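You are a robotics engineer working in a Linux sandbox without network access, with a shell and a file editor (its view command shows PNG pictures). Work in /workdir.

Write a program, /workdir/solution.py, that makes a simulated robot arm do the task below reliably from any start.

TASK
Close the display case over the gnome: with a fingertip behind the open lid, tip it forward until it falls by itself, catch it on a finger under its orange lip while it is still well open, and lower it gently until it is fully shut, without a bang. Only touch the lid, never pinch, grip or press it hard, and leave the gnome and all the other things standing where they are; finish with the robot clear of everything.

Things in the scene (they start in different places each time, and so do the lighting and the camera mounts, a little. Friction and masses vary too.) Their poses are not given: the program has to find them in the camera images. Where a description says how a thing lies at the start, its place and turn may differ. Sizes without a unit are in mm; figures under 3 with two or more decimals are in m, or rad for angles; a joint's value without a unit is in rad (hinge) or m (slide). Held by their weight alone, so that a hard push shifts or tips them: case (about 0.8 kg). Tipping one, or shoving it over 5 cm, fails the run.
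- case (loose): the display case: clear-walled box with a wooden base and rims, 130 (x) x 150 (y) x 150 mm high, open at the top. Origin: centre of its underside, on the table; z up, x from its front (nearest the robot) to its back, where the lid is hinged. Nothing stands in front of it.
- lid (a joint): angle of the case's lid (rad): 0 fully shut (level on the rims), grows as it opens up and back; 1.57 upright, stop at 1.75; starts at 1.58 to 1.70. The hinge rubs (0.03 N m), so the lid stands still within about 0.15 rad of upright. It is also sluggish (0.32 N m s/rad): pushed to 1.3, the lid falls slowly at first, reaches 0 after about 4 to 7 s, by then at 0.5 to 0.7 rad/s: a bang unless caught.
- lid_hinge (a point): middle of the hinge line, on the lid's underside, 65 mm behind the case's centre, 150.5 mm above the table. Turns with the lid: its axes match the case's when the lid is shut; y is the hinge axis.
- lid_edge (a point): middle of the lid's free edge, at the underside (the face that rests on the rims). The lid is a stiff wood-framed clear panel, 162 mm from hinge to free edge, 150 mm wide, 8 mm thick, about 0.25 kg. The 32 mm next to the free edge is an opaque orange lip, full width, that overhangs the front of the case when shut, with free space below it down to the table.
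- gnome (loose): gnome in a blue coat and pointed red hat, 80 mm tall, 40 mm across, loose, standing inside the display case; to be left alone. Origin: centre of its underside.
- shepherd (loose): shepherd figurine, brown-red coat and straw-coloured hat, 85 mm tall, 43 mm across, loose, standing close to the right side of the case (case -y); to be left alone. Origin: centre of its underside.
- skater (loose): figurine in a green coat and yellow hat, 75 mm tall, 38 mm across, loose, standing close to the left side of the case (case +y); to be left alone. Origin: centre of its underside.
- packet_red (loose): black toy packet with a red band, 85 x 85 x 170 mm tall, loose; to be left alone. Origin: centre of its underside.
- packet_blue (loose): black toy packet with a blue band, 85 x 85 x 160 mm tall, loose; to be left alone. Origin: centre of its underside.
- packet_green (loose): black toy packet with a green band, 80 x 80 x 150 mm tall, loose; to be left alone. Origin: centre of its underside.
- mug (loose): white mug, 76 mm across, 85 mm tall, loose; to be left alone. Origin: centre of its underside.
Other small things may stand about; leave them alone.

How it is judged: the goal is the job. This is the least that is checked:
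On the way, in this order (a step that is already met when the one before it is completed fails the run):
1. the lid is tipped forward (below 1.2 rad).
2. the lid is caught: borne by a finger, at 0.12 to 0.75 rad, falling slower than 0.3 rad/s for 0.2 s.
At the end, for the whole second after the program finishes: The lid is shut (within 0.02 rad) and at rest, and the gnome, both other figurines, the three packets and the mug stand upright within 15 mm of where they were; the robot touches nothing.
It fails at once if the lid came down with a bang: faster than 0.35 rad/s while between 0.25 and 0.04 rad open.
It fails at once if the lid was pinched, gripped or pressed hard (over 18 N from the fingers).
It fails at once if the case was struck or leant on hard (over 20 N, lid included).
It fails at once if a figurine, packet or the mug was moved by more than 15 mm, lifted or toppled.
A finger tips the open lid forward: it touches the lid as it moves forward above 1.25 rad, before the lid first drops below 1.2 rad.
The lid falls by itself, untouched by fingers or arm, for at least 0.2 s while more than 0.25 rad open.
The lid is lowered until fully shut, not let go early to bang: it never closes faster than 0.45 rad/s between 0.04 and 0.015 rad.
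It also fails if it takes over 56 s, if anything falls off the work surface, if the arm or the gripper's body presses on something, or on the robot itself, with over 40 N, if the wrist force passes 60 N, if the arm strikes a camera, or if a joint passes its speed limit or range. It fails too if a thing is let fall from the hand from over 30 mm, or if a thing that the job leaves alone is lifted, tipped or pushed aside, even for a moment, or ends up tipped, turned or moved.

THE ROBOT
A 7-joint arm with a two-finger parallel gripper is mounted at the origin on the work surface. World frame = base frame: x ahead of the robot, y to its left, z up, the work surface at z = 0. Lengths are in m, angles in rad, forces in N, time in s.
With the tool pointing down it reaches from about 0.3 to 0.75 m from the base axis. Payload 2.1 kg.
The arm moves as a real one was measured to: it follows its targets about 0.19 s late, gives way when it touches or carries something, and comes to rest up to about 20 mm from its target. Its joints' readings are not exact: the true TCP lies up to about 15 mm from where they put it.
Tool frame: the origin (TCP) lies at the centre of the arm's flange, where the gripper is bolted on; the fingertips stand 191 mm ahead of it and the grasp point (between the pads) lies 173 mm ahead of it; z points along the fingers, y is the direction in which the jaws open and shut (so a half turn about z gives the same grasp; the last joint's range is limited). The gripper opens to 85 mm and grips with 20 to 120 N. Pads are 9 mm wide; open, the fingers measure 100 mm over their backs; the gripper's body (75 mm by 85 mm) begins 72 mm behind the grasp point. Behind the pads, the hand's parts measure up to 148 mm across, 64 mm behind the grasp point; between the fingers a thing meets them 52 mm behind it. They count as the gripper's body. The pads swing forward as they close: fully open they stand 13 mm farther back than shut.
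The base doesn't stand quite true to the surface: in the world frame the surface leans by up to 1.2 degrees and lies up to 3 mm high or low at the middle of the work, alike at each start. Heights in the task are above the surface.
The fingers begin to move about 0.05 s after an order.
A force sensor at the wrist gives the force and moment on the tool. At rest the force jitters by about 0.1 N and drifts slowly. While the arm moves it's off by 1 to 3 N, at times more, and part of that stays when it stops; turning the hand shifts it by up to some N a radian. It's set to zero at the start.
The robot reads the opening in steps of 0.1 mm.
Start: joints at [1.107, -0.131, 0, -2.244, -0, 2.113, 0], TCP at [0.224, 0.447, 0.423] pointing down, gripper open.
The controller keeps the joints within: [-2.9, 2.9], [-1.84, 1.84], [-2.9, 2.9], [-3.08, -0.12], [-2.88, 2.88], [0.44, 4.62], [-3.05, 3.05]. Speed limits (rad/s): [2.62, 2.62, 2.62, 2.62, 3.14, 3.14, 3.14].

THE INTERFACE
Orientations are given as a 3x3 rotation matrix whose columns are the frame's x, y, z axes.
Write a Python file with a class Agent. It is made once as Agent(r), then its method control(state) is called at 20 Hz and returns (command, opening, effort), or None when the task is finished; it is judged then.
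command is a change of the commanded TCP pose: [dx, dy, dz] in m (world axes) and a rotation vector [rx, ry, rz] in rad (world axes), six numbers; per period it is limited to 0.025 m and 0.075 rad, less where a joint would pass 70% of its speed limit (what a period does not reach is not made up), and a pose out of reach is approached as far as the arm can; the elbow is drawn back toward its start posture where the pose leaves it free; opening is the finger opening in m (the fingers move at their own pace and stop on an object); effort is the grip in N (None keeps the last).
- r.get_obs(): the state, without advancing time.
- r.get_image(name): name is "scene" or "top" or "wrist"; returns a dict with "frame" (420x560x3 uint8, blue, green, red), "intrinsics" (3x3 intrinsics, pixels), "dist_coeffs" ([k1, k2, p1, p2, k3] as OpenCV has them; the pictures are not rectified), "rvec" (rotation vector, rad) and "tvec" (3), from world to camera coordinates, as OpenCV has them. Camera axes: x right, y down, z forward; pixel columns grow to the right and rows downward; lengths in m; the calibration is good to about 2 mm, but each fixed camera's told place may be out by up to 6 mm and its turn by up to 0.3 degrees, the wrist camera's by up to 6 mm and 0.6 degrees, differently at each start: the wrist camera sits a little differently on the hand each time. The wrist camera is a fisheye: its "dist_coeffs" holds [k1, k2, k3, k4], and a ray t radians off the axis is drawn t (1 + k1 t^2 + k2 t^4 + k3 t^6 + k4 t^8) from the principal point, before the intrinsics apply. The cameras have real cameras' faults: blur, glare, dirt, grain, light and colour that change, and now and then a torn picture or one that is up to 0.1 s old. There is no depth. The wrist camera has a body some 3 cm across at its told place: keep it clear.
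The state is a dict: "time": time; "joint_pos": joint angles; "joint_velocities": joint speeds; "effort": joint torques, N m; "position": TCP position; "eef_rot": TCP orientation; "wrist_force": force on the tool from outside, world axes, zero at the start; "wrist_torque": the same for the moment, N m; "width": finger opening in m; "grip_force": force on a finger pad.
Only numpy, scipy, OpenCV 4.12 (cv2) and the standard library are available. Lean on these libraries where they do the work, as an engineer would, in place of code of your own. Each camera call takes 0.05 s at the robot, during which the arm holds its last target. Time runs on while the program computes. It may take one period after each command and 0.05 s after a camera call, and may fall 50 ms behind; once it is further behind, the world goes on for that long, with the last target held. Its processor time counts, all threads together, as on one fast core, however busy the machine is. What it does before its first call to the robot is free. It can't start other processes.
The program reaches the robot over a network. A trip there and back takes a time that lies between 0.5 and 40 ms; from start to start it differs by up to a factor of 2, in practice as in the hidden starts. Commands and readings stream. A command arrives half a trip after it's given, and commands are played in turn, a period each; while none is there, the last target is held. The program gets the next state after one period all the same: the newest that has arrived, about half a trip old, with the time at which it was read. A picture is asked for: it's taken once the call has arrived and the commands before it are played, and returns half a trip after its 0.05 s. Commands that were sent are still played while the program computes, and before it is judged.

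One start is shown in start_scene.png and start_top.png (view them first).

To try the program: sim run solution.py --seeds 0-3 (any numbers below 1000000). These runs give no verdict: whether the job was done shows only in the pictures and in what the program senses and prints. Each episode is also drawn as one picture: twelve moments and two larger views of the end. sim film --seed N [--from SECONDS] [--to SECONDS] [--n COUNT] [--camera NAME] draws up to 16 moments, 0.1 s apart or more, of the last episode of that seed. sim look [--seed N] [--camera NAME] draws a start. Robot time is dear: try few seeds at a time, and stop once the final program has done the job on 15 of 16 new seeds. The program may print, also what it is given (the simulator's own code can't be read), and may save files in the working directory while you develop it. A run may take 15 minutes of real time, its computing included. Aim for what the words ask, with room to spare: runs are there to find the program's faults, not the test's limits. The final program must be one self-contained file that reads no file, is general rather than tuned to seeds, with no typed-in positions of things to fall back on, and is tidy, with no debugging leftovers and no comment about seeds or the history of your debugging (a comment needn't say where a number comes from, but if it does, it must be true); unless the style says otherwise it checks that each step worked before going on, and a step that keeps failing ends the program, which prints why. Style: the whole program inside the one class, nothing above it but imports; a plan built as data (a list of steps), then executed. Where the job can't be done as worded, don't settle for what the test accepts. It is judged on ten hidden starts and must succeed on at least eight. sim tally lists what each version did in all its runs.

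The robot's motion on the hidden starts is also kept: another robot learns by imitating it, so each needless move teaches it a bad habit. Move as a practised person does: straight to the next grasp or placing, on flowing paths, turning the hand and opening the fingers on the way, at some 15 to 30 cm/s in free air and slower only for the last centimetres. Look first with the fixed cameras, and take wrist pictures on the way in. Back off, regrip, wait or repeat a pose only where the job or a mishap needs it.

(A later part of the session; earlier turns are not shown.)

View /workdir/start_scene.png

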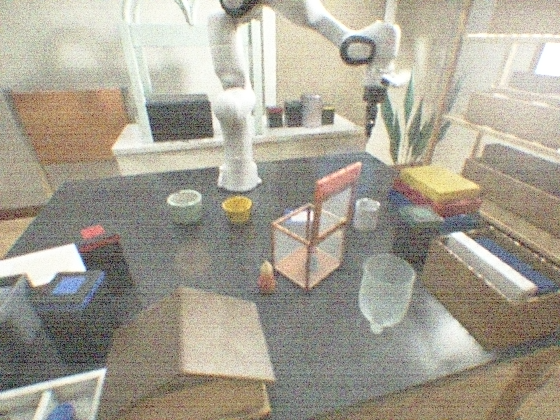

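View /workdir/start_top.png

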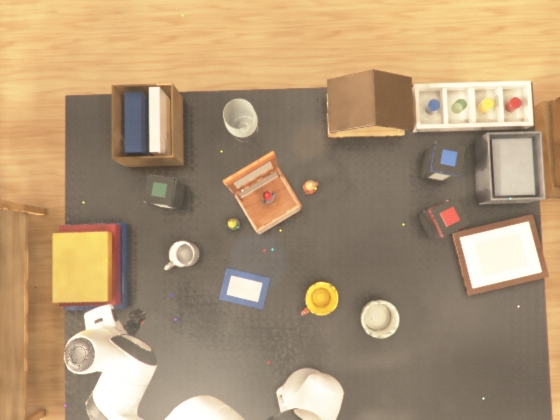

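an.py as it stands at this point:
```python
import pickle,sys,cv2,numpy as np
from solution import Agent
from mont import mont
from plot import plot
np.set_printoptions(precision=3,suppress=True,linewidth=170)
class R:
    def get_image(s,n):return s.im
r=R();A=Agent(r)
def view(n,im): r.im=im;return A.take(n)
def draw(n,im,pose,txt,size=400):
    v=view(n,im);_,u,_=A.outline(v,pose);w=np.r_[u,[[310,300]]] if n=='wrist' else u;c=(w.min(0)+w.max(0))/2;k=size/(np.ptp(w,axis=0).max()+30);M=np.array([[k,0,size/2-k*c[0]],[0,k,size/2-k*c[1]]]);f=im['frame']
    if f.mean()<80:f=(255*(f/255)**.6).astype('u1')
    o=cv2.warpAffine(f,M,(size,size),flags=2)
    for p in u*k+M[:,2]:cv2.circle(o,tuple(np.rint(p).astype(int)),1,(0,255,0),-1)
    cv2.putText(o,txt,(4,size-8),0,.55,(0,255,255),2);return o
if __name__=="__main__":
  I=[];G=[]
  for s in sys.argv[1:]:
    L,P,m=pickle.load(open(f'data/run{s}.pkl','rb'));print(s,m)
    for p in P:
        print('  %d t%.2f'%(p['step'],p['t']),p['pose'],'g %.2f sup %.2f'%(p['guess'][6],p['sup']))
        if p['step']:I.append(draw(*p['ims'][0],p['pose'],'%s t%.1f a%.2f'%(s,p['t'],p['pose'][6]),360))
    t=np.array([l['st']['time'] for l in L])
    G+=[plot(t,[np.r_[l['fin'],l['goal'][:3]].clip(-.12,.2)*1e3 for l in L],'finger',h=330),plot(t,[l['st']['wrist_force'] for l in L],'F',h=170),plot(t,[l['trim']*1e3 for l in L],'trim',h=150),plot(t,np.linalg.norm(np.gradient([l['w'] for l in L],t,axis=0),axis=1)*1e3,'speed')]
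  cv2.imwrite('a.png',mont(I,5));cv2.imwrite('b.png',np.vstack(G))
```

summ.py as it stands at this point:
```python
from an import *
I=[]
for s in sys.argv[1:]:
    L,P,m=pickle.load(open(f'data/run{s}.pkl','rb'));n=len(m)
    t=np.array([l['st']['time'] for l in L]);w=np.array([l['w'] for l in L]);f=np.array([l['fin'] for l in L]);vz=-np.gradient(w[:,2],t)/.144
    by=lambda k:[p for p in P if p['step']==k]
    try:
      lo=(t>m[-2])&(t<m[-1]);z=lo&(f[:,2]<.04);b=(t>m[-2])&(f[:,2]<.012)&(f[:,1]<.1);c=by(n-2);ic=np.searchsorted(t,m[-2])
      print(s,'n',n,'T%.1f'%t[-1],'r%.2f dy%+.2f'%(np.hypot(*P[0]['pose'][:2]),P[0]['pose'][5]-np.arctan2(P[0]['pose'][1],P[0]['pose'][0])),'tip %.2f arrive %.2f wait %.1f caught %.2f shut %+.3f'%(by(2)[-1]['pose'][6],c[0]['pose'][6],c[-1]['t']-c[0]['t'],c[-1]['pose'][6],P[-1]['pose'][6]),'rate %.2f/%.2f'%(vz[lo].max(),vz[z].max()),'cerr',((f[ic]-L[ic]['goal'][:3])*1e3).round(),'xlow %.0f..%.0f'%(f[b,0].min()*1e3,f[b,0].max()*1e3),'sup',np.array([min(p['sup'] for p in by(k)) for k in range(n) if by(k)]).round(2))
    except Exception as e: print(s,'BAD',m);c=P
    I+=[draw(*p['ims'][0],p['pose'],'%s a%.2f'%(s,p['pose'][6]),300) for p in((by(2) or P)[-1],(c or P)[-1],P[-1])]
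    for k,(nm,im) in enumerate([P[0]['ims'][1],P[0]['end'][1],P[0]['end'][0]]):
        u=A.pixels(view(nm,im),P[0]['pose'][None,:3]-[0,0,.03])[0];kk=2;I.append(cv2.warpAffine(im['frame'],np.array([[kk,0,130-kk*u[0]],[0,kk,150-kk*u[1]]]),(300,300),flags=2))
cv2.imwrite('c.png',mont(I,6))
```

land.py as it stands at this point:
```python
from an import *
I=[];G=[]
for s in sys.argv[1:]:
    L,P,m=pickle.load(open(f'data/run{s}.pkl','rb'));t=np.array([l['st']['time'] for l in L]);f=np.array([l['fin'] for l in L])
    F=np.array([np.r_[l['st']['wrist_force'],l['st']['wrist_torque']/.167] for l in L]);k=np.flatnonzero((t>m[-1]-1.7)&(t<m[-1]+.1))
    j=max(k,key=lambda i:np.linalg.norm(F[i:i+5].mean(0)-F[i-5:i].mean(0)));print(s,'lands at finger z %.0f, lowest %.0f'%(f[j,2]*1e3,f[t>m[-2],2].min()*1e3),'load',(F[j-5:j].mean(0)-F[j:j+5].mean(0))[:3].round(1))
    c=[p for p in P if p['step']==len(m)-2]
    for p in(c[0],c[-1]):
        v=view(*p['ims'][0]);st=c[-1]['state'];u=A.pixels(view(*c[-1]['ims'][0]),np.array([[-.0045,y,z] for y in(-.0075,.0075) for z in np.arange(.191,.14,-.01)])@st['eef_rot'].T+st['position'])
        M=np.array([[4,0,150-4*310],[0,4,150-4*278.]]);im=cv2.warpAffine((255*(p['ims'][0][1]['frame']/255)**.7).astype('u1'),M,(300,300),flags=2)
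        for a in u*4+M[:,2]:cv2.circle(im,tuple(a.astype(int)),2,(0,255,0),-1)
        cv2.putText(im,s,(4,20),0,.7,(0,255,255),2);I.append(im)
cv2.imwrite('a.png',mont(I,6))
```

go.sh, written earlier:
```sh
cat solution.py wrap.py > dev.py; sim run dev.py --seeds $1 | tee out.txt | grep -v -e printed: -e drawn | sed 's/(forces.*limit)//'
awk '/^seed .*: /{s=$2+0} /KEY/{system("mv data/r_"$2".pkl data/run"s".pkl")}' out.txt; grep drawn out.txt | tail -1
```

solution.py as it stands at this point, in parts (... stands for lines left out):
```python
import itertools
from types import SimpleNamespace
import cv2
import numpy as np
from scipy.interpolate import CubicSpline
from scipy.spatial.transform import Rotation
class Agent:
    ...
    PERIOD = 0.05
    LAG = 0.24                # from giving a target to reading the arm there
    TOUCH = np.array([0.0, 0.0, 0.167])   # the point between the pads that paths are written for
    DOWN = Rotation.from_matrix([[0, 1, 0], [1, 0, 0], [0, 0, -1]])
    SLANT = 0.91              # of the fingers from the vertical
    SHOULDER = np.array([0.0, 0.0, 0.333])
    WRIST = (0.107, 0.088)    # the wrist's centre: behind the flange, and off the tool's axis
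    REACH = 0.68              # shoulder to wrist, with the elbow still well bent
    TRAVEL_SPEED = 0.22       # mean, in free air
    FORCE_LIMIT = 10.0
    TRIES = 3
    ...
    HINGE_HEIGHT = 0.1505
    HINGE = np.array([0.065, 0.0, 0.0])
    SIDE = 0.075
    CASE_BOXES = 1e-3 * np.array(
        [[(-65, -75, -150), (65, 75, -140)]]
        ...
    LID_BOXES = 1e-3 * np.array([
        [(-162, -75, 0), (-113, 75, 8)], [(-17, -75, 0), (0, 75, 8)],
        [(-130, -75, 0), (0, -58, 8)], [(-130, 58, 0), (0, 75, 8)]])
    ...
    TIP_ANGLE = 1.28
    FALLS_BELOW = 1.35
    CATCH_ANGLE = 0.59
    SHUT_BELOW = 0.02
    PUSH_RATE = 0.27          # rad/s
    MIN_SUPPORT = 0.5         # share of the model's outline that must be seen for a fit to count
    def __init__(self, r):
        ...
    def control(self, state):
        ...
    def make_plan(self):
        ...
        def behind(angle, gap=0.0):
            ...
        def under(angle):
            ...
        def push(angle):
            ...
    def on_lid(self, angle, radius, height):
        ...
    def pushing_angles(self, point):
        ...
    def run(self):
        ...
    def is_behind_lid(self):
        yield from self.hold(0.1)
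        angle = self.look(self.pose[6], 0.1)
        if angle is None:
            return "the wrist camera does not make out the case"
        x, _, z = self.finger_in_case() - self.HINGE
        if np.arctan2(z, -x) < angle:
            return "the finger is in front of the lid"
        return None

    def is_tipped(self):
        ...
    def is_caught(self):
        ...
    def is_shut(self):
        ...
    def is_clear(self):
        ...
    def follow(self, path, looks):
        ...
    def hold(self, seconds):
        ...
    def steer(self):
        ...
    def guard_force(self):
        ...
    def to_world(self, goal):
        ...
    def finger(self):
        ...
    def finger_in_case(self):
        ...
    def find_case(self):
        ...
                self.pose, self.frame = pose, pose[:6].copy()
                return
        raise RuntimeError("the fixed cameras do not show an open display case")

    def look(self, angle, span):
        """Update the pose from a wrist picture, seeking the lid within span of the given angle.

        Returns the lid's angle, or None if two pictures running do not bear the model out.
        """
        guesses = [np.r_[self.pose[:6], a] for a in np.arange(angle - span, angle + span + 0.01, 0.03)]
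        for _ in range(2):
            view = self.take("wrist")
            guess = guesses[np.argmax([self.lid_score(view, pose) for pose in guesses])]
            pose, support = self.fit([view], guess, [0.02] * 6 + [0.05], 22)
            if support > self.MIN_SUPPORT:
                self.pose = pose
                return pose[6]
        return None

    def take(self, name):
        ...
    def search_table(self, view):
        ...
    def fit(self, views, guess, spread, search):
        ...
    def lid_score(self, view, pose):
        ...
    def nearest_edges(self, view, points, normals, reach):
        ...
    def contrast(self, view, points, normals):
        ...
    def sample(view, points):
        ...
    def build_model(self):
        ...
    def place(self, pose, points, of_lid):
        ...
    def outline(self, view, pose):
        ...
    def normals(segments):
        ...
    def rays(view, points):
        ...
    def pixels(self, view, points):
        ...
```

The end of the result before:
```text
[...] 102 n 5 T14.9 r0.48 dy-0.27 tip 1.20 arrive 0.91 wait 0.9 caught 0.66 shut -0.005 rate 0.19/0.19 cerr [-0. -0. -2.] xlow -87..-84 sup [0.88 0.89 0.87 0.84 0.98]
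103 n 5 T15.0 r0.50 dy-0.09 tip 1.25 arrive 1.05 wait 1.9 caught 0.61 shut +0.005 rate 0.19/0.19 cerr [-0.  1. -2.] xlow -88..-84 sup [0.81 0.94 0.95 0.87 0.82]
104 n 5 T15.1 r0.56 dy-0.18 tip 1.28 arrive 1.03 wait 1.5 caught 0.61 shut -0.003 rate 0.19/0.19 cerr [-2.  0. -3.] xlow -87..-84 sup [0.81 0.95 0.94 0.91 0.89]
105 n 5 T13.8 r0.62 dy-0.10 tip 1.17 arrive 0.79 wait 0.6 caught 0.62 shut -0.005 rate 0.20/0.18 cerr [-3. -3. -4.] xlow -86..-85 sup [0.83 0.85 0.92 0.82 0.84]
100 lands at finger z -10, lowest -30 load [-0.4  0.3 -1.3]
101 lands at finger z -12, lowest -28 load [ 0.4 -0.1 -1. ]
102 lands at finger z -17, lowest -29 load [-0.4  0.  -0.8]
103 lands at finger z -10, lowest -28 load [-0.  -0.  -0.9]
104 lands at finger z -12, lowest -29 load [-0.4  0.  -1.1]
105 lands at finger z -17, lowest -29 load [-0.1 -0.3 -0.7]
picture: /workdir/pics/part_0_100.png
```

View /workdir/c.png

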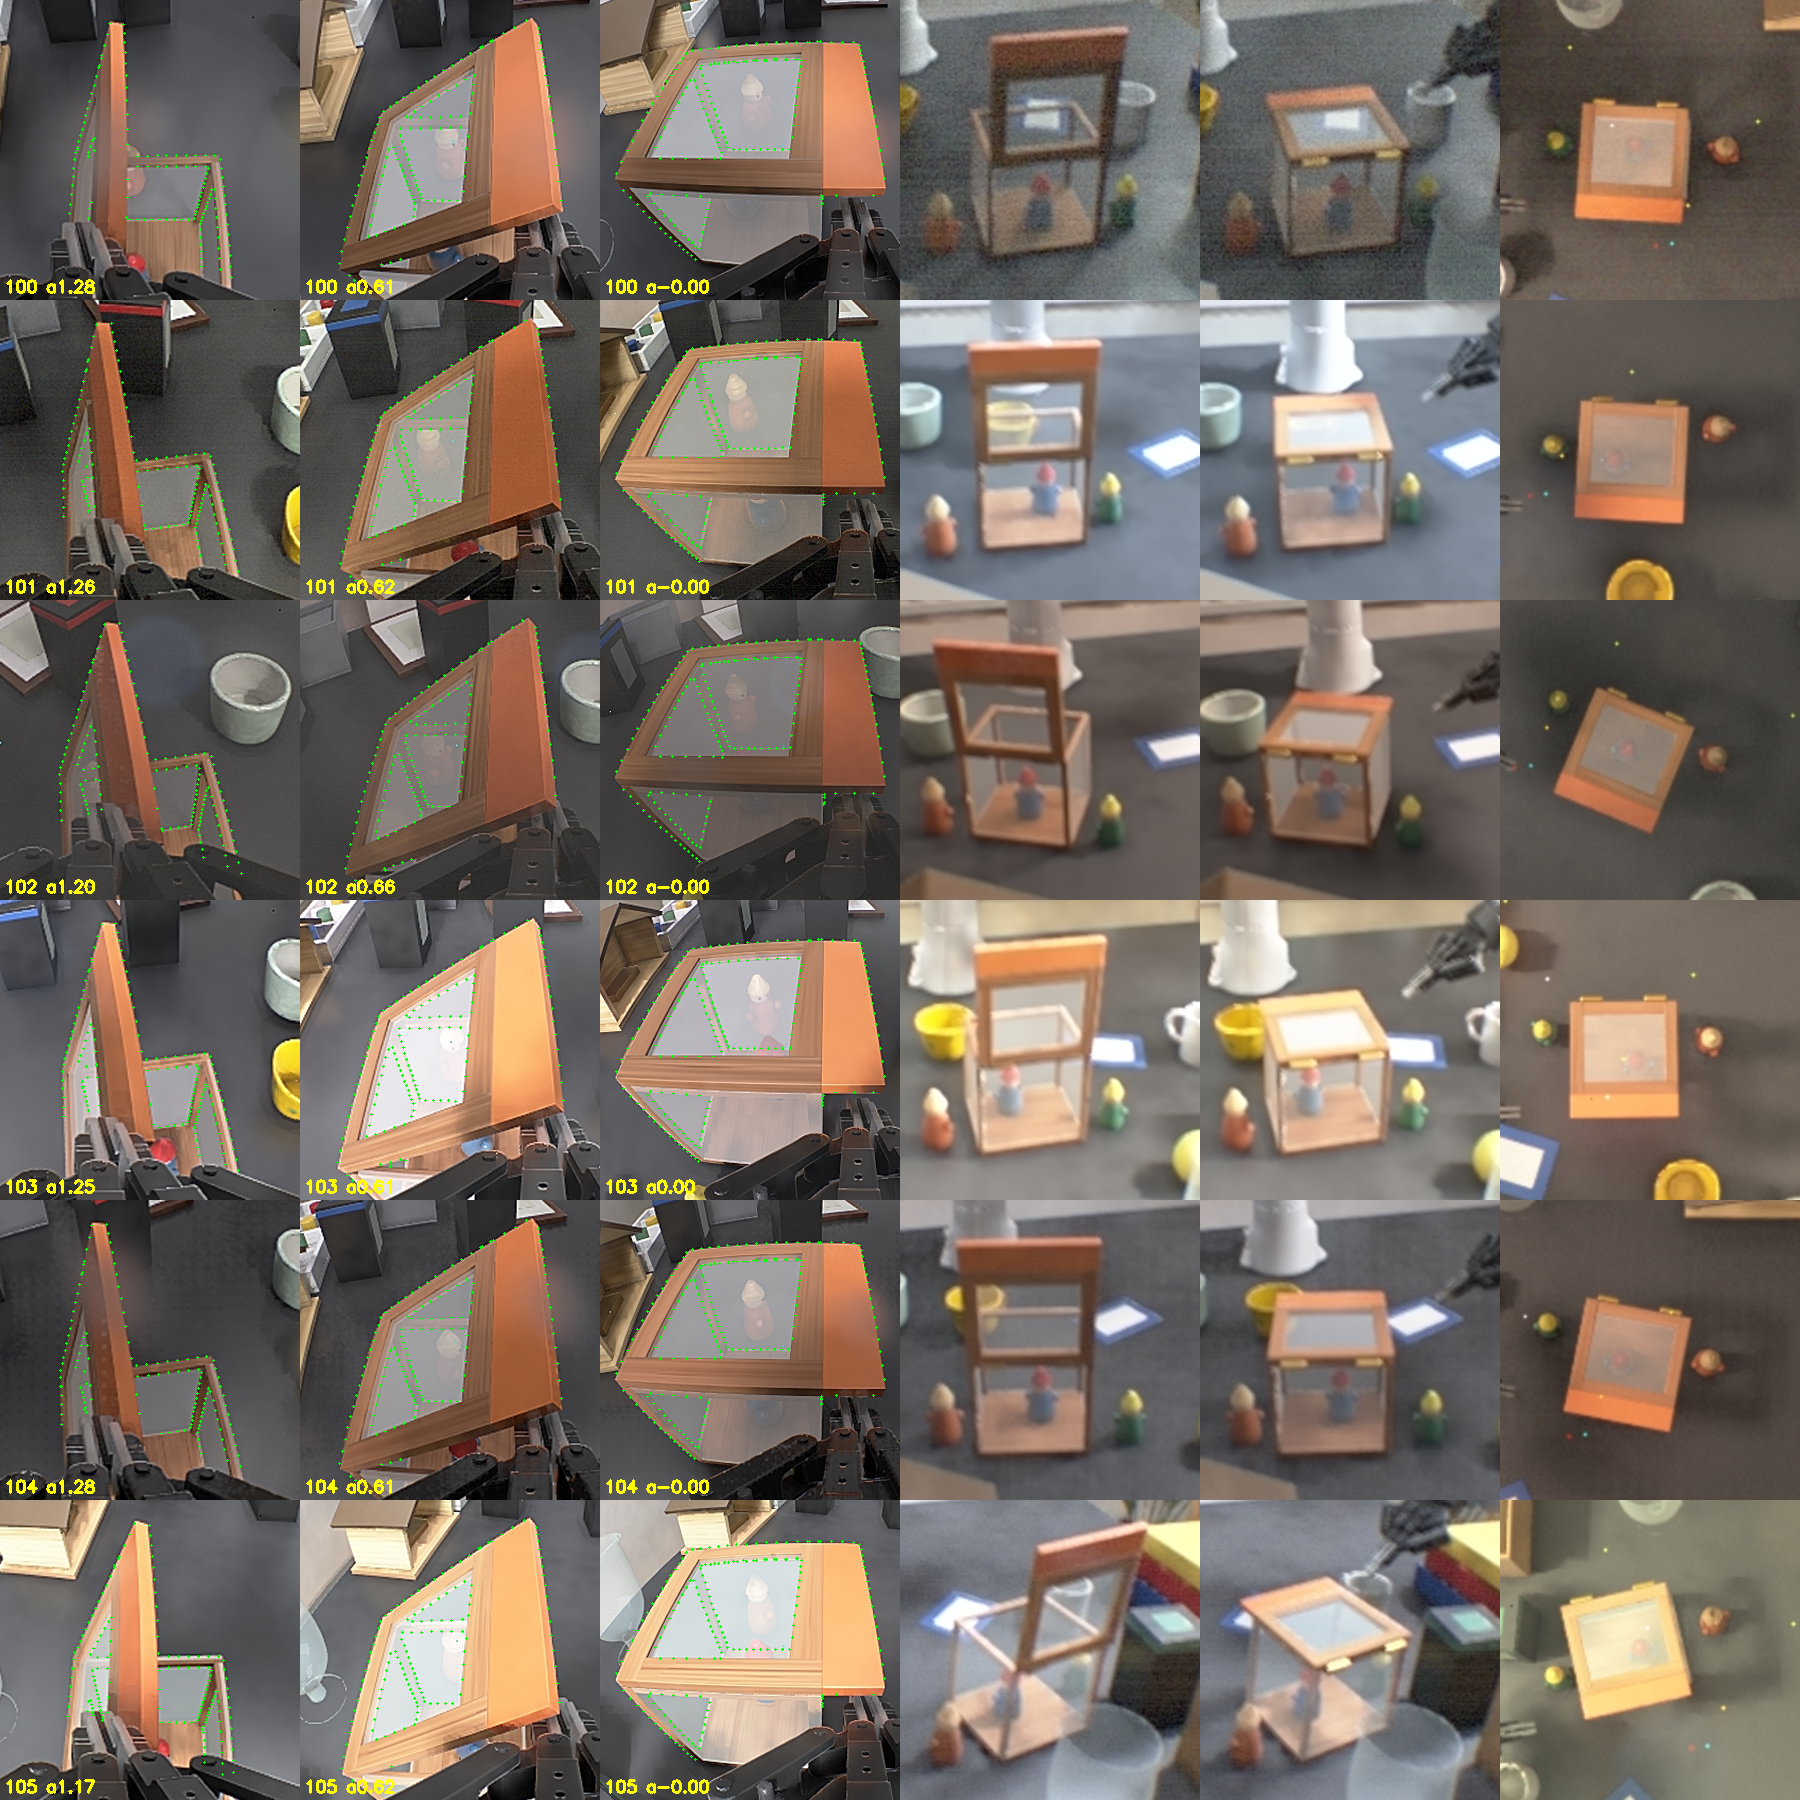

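```bash
cd /workdir; python3 an.py 105 102; sim film --seed 105 --from 3 --to 14 --n 16; ls -t pics | head -2; cp pics/$(ls -t pics | head -1) f.png
```

View /workdir/a.png

View /workdir/f.png

View /workdir/pics/film_32_105.png

```text
105 [0.0, 3.14, 5.48, 7.58, 12.42]
  0 t0.00 [ 0.589  0.207  0.152 -0.012 -0.014  0.235  1.653] g 1.64 sup 0.83
  1 t2.16 [ 0.596  0.2    0.165 -0.018 -0.041  0.243  1.649] g 1.65 sup 0.92
  1 t3.14 [ 0.593  0.195  0.156 -0.027 -0.04   0.26   1.649] g 1.64 sup 0.85
  2 t5.48 [ 0.595  0.201  0.163 -0.026 -0.046  0.252  1.173] g 1.18 sup 0.92
  3 t7.02 [ 0.593  0.205  0.165 -0.023 -0.039  0.254  0.792] g 0.80 sup 0.82
  3 t7.21 [ 0.594  0.205  0.165 -0.018 -0.026  0.255  0.706] g 0.71 sup 0.88
  3 t7.39 [ 0.594  0.204  0.165 -0.018 -0.022  0.256  0.637] g 0.65 sup 0.91
  3 t7.58 [ 0.595  0.204  0.164 -0.017 -0.019  0.257  0.622] g 0.62 sup 0.90
  4 t12.42 [ 0.593  0.206  0.163 -0.021 -0.014  0.261 -0.005] g 0.01 sup 0.84
102 [0.0, 3.83, 6.27, 8.72, 13.56]
  0 t0.00 [ 0.477 -0.08   0.156  0.    -0.011 -0.438  1.682] g 1.64 sup 0.88
  1 t2.85 [ 0.478 -0.092  0.162 -0.008 -0.04  -0.441  1.701] g 1.68 sup 0.93
  1 t3.83 [ 0.47  -0.094  0.153 -0.015 -0.073 -0.435  1.778] g 1.72 sup 0.89
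  2 t6.27 [ 0.477 -0.091  0.161 -0.007 -0.057 -0.425  1.195] g 1.24 sup 0.87
  3 t7.80 [ 0.477 -0.089  0.159 -0.009 -0.046 -0.414  0.906] g 0.89 sup 0.87
  3 t7.99 [ 0.477 -0.089  0.159 -0.011 -0.05  -0.414  0.86 ] g 0.86 sup 0.86
  3 t8.18 [ 0.477 -0.089  0.159 -0.01  -0.051 -0.417  0.808] g 0.83 sup 0.85
  3 t8.36 [ 0.477 -0.089  0.16  -0.008 -0.043 -0.416  0.741] g 0.77 sup 0.84
  3 t8.54 [ 0.477 -0.089  0.16  -0.004 -0.037 -0.415  0.672] g 0.65 sup 0.91
  3 t8.72 [ 0.477 -0.089  0.16  -0.002 -0.033 -0.416  0.661] g 0.65 sup 0.92
  4 t13.56 [ 0.477 -0.087  0.159 -0.005 -0.025 -0.411 -0.005] g 0.01 sup 0.98
picture: /workdir/pics/part_1_105.png
part_1_105.png
part_0_100.png
```

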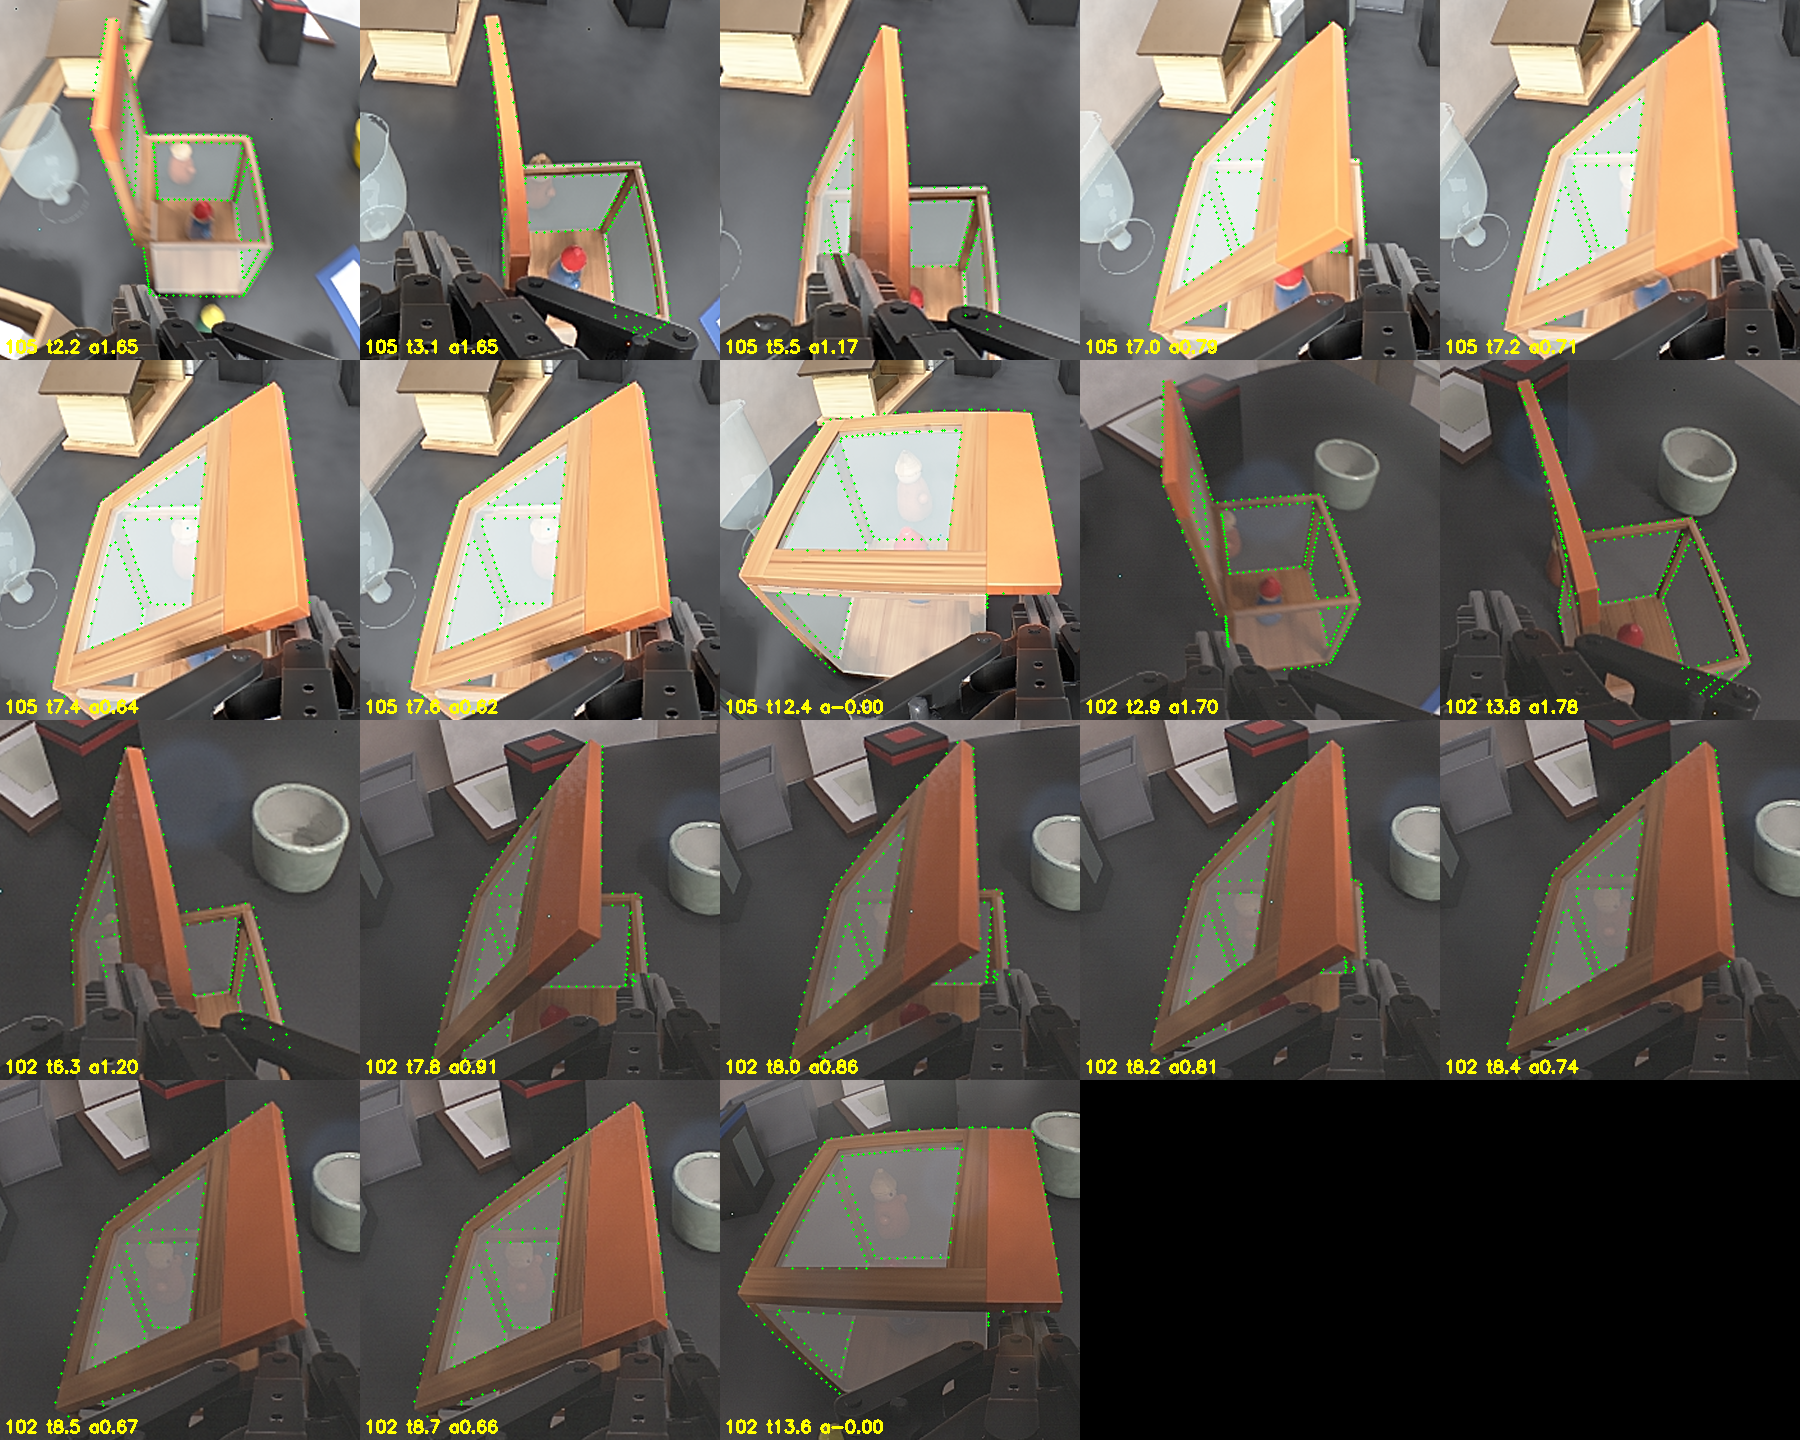

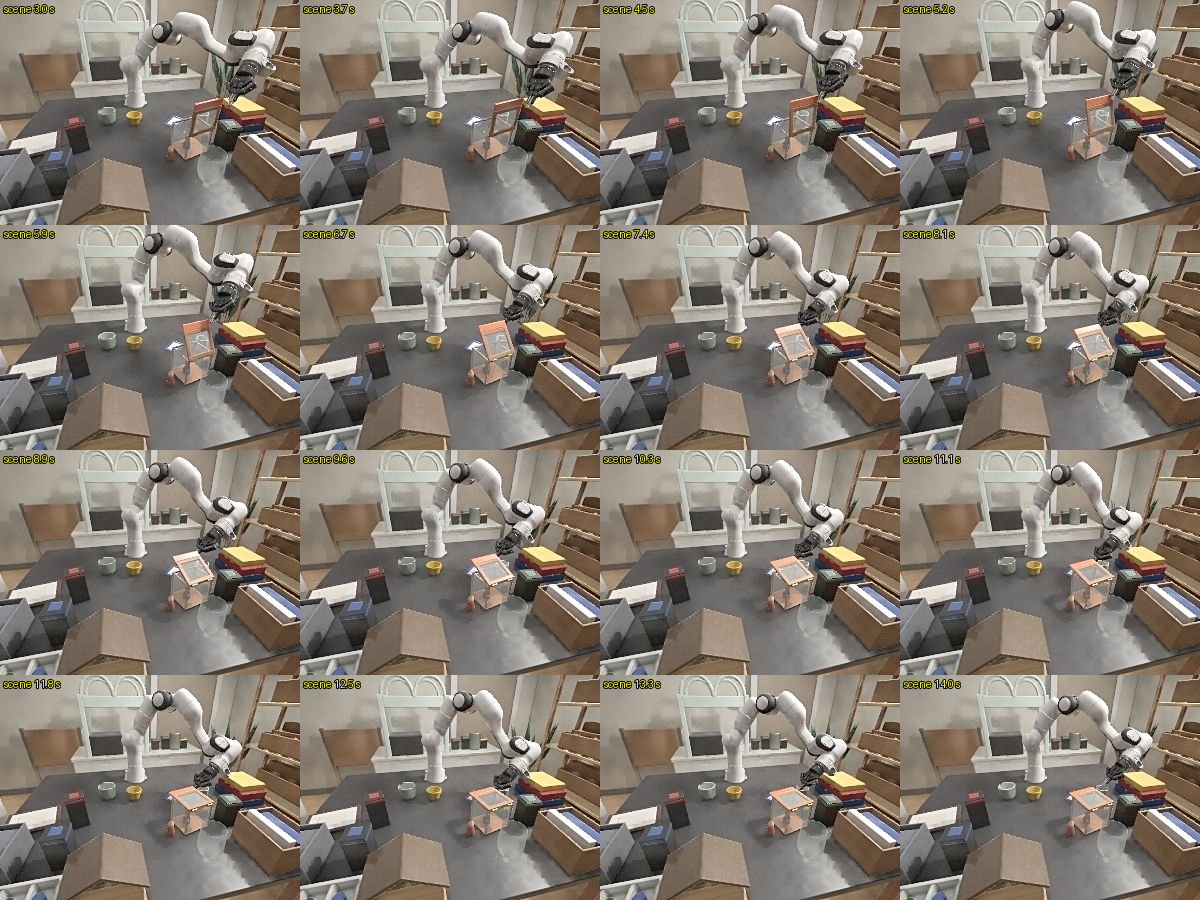

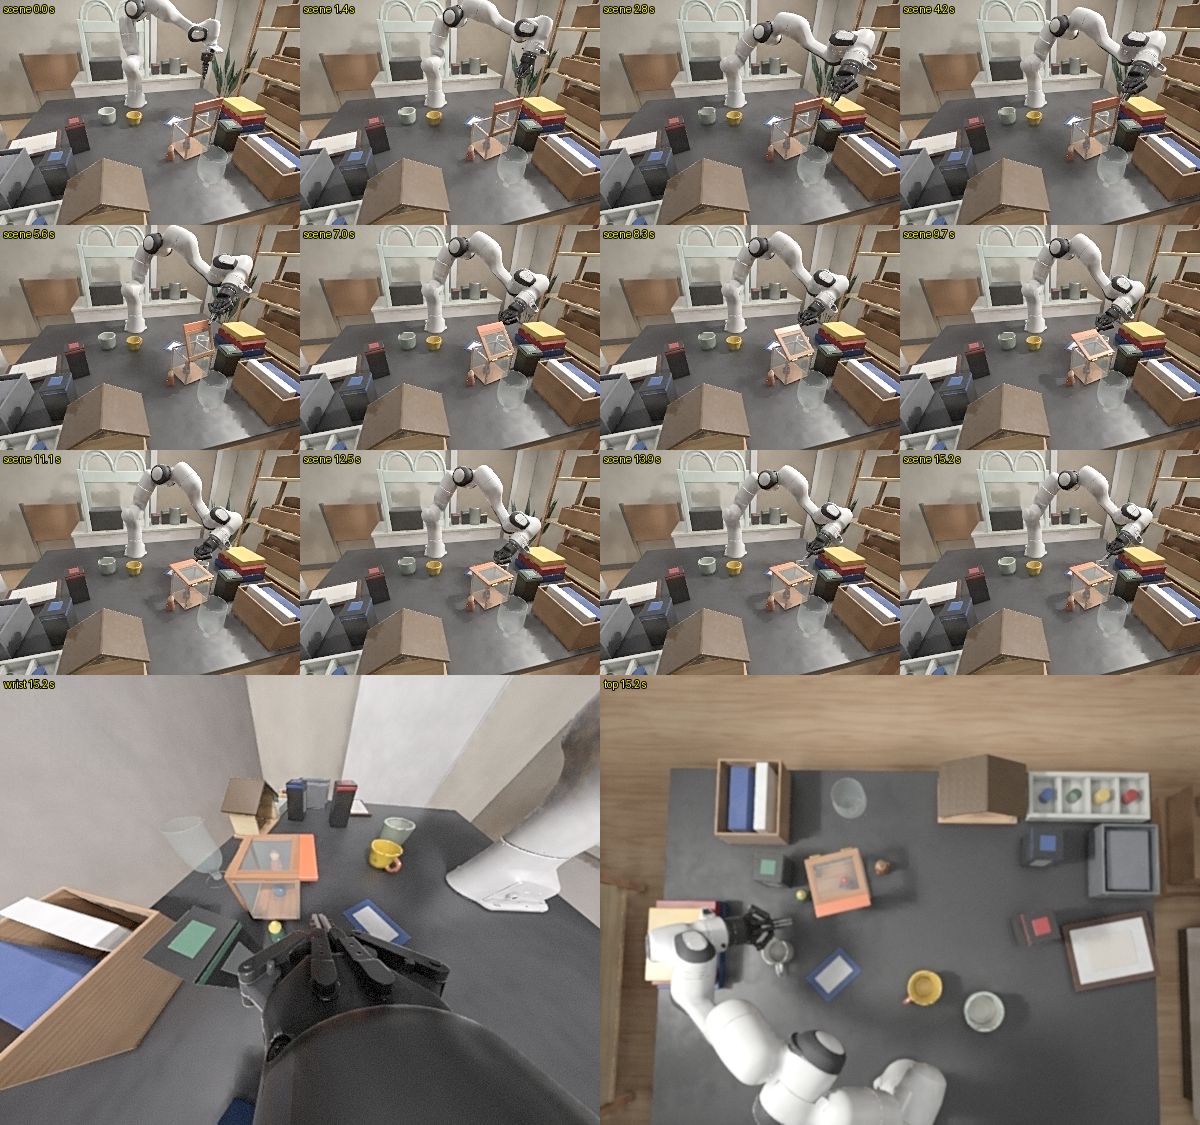

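```bash
cd /workdir; python3 - <<'E'
from an import *
from scipy.spatial.transform import Rotation as Ro
pt=A.on_lid(1.28,.157,.016)
at=lambda p:p[:3]+Ro.from_euler('xyz',p[3:6]).apply(pt)
for s in [0,1,2,3,4,6,7,*range(100,106)]:
    L,P,m=pickle.load(open(f'data/run{s}.pkl','rb'));a,b,c=P[1],P[2],P[3];C=Ro.from_euler('xyz',c['pose'][3:6]).inv()
    v=view(*b['ims'][0]);d,su=A.fit([v],a['pose'],[.02]*3+[.002]*4,22)
    print(s,*[(C.apply(at(p)-at(c['pose']))*1e3).round().astype(int) for p in(a['pose'],b['pose'],d)],round(su,2),round(b['sup'],2),c['pose'][6].round(2),sep='\t')
E
```

```text
0	[ 1 -3 -2]	[-1 -6 -9]	[-2 -6 -8]	0.73	0.72	1.22
1	[ 1 -3  2]	[-1 -2 -1]	[-3 -4 -1]	0.85	0.85	1.27
2	[1 1 2]	[1 0 0]	[ 1 -1 -1]	0.97	0.97	1.25
3	[ 3 -2  0]	[ 2 -4 -2]	[ 1 -5 -2]	0.95	0.95	1.29
4	[ 3 -2  0]	[ 2 -3 -2]	[ 1 -7 -3]	0.78	0.82	1.25
6	[3 3 6]	[3 0 3]	[ 2 -1  3]	0.95	0.96	1.28
7	[ 5  3 -2]	[ 3  2 -4]	[ 4  0 -4]	0.9	0.91	1.3
100	[1 1 2]	[1 1 0]	[ 1 -1 -1]	0.95	0.96	1.28
101	[2 1 3]	[-1 -2  0]	[ 1 -3  1]	0.92	0.92	1.26
102	[5 0 0]	[-7 -5 -7]	[ 7 -1  0]	0.83	0.89	1.2
103	[2 3 4]	[ 0 -1 -1]	[ 0 -2 -1]	0.94	0.94	1.25
104	[-1  1  2]	[0 0 0]	[-2 -2  0]	0.98	0.97	1.28
105	[ 3 -2  3]	[-3 -5 -7]	[-1 -9 -8]	0.79	0.85	1.17
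```

```bash
cd /workdir; python3 - <<'E'
s=open('solution.py').read()
def rep(a,b,n=1):
    global s
    assert s.count(a)==n,(a,s.count(a))
    s=s.replace(a,b)
rep('''        angle = self.look(self.pose[6], 0.1)
        if angle is None:
            return "the wrist camera does not make out the case"
        x, _, z = self.finger_in_case() - self.HINGE
        if np.arctan2(z, -x) < angle:
''','''        earlier = self.pose
        if self.look(earlier[6], 0.1) is None:
            return "the wrist camera does not make out the case"
        if np.linalg.norm(self.pose[:3] - earlier[:3]) < 0.016:
            self.pose = (self.pose + earlier) / 2   # seen edge-on, the lid gives a looser fit
        x, _, z = self.finger_in_case() - self.HINGE
        if np.arctan2(z, -x) < self.pose[6]:
''')
rep("two pictures running do not","two pictures in a row do not")
open('solution.py','w').write(s)
E
md5sum solution.py; bash go.sh 200-205; python3 summ.py {200..205}; python3 land.py {200..205}
```

View /workdir/c.png

```text
37361bc460fb814baaebf8762d53820c  solution.py
seed 200: ran (16.12 s)
  peaks : {'wrist_N': 1.96, 'joint_speed': 0.36}
    END [ 0.     0.     0.     0.    -0.     0.003  0.044] 0.84
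    KEY 5.5650 [0.0, 2.91, 5.19, 8.5, 13.32]
seed 201: ran (16.92 s)
  peaks : {'wrist_N': 1.93, 'joint_speed': 0.27}
    END [-0.    -0.     0.    -0.     0.    -0.001  0.033] 0.79
    KEY 4.2726 [0.0, 3.35, 5.74, 9.23, 14.07]
seed 202: ran (17.0 s)
  peaks : {'wrist_N': 1.88, 'joint_speed': 0.22}
    END [ 0.001 -0.002  0.    -0.    -0.    -0.006  0.007] 0.68
    KEY 4.9244 [0.0, 3.66, 6.0, 9.31, 14.16]
seed 203: ran (16.45 s)
  peaks : {'wrist_N': 2.04, 'joint_speed': 0.29}
    END [ 0.006 -0.     0.     0.     0.    -0.     0.05 ] 0.75
    KEY 28.8694 [0.0, 3.36, 5.65, 8.76, 13.6]
seed 204: ran (16.62 s)
  peaks : {'wrist_N': 2.11, 'joint_speed': 0.29}
    END [ 0.005 -0.     0.     0.     0.     0.003  0.022] 0.79
    KEY 4.8973 [0.0, 3.43, 5.77, 8.96, 13.79]
seed 205: ran (16.45 s)
  peaks : {'wrist_N': 1.84, 'joint_speed': 0.24}
    END [ 0.003 -0.002  0.    -0.     0.    -0.012  0.058] 0.68
    KEY 37.3091 [0.0, 3.23, 5.51, 8.82, 13.66]
6 run
seed 205 drawn, picture: /workdir/pics/film_38_205.png
200 n 5 T14.7 r0.50 dy-0.34 tip 1.26 arrive 1.08 wait 1.8 caught 0.66 shut +0.002 rate 0.19/0.19 cerr [-1.  0. -0.] xlow -87..-84 sup [0.9  0.89 0.89 0.8  0.83]
201 n 5 T15.4 r0.54 dy-0.05 tip 1.26 arrive 1.09 wait 2.0 caught 0.64 shut +0.004 rate 0.19/0.19 cerr [-1. -0. -2.] xlow -87..-84 sup [0.84 0.93 0.89 0.9  0.94]
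202 n 5 T15.5 r0.46 dy+0.14 tip 1.28 arrive 1.04 wait 1.8 caught 0.62 shut -0.008 rate 0.21/0.21 cerr [ 2. -1. -5.] xlow -90..-80 sup [0.83 0.82 0.85 0.72 0.78]
203 n 5 T14.9 r0.61 dy-0.02 tip 1.26 arrive 1.01 wait 1.6 caught 0.62 shut -0.005 rate 0.19/0.19 cerr [-0.  0. -4.] xlow -87..-85 sup [0.72 0.84 0.88 0.79 0.83]
204 n 5 T15.1 r0.61 dy-0.25 tip 1.27 arrive 1.07 wait 1.7 caught 0.63 shut -0.001 rate 0.19/0.19 cerr [-0. -1. -4.] xlow -88..-84 sup [0.88 0.93 0.94 0.81 0.93]
205 n 5 T15.0 r0.48 dy-0.13 tip 1.30 arrive 1.12 wait 1.8 caught 0.67 shut +0.004 rate 0.20/0.20 cerr [-2.  0. -2.] xlow -87..-84 sup [0.75 0.9  0.91 0.88 0.84]
200 lands at finger z -16, lowest -29 load [-0.5  0.  -0.7]
201 lands at finger z -14, lowest -29 load [-0.2  0.3 -1. ]
202 lands at finger z -9, lowest -28 load [-0.4  0.  -0.9]
203 lands at finger z -15, lowest -29 load [-0.8  0.3 -0.9]
204 lands at finger z -14, lowest -29 load [-0.6 -0.  -0.4]
205 lands at finger z -20, lowest -28 load [-0.1 -0.4 -0.9]
```

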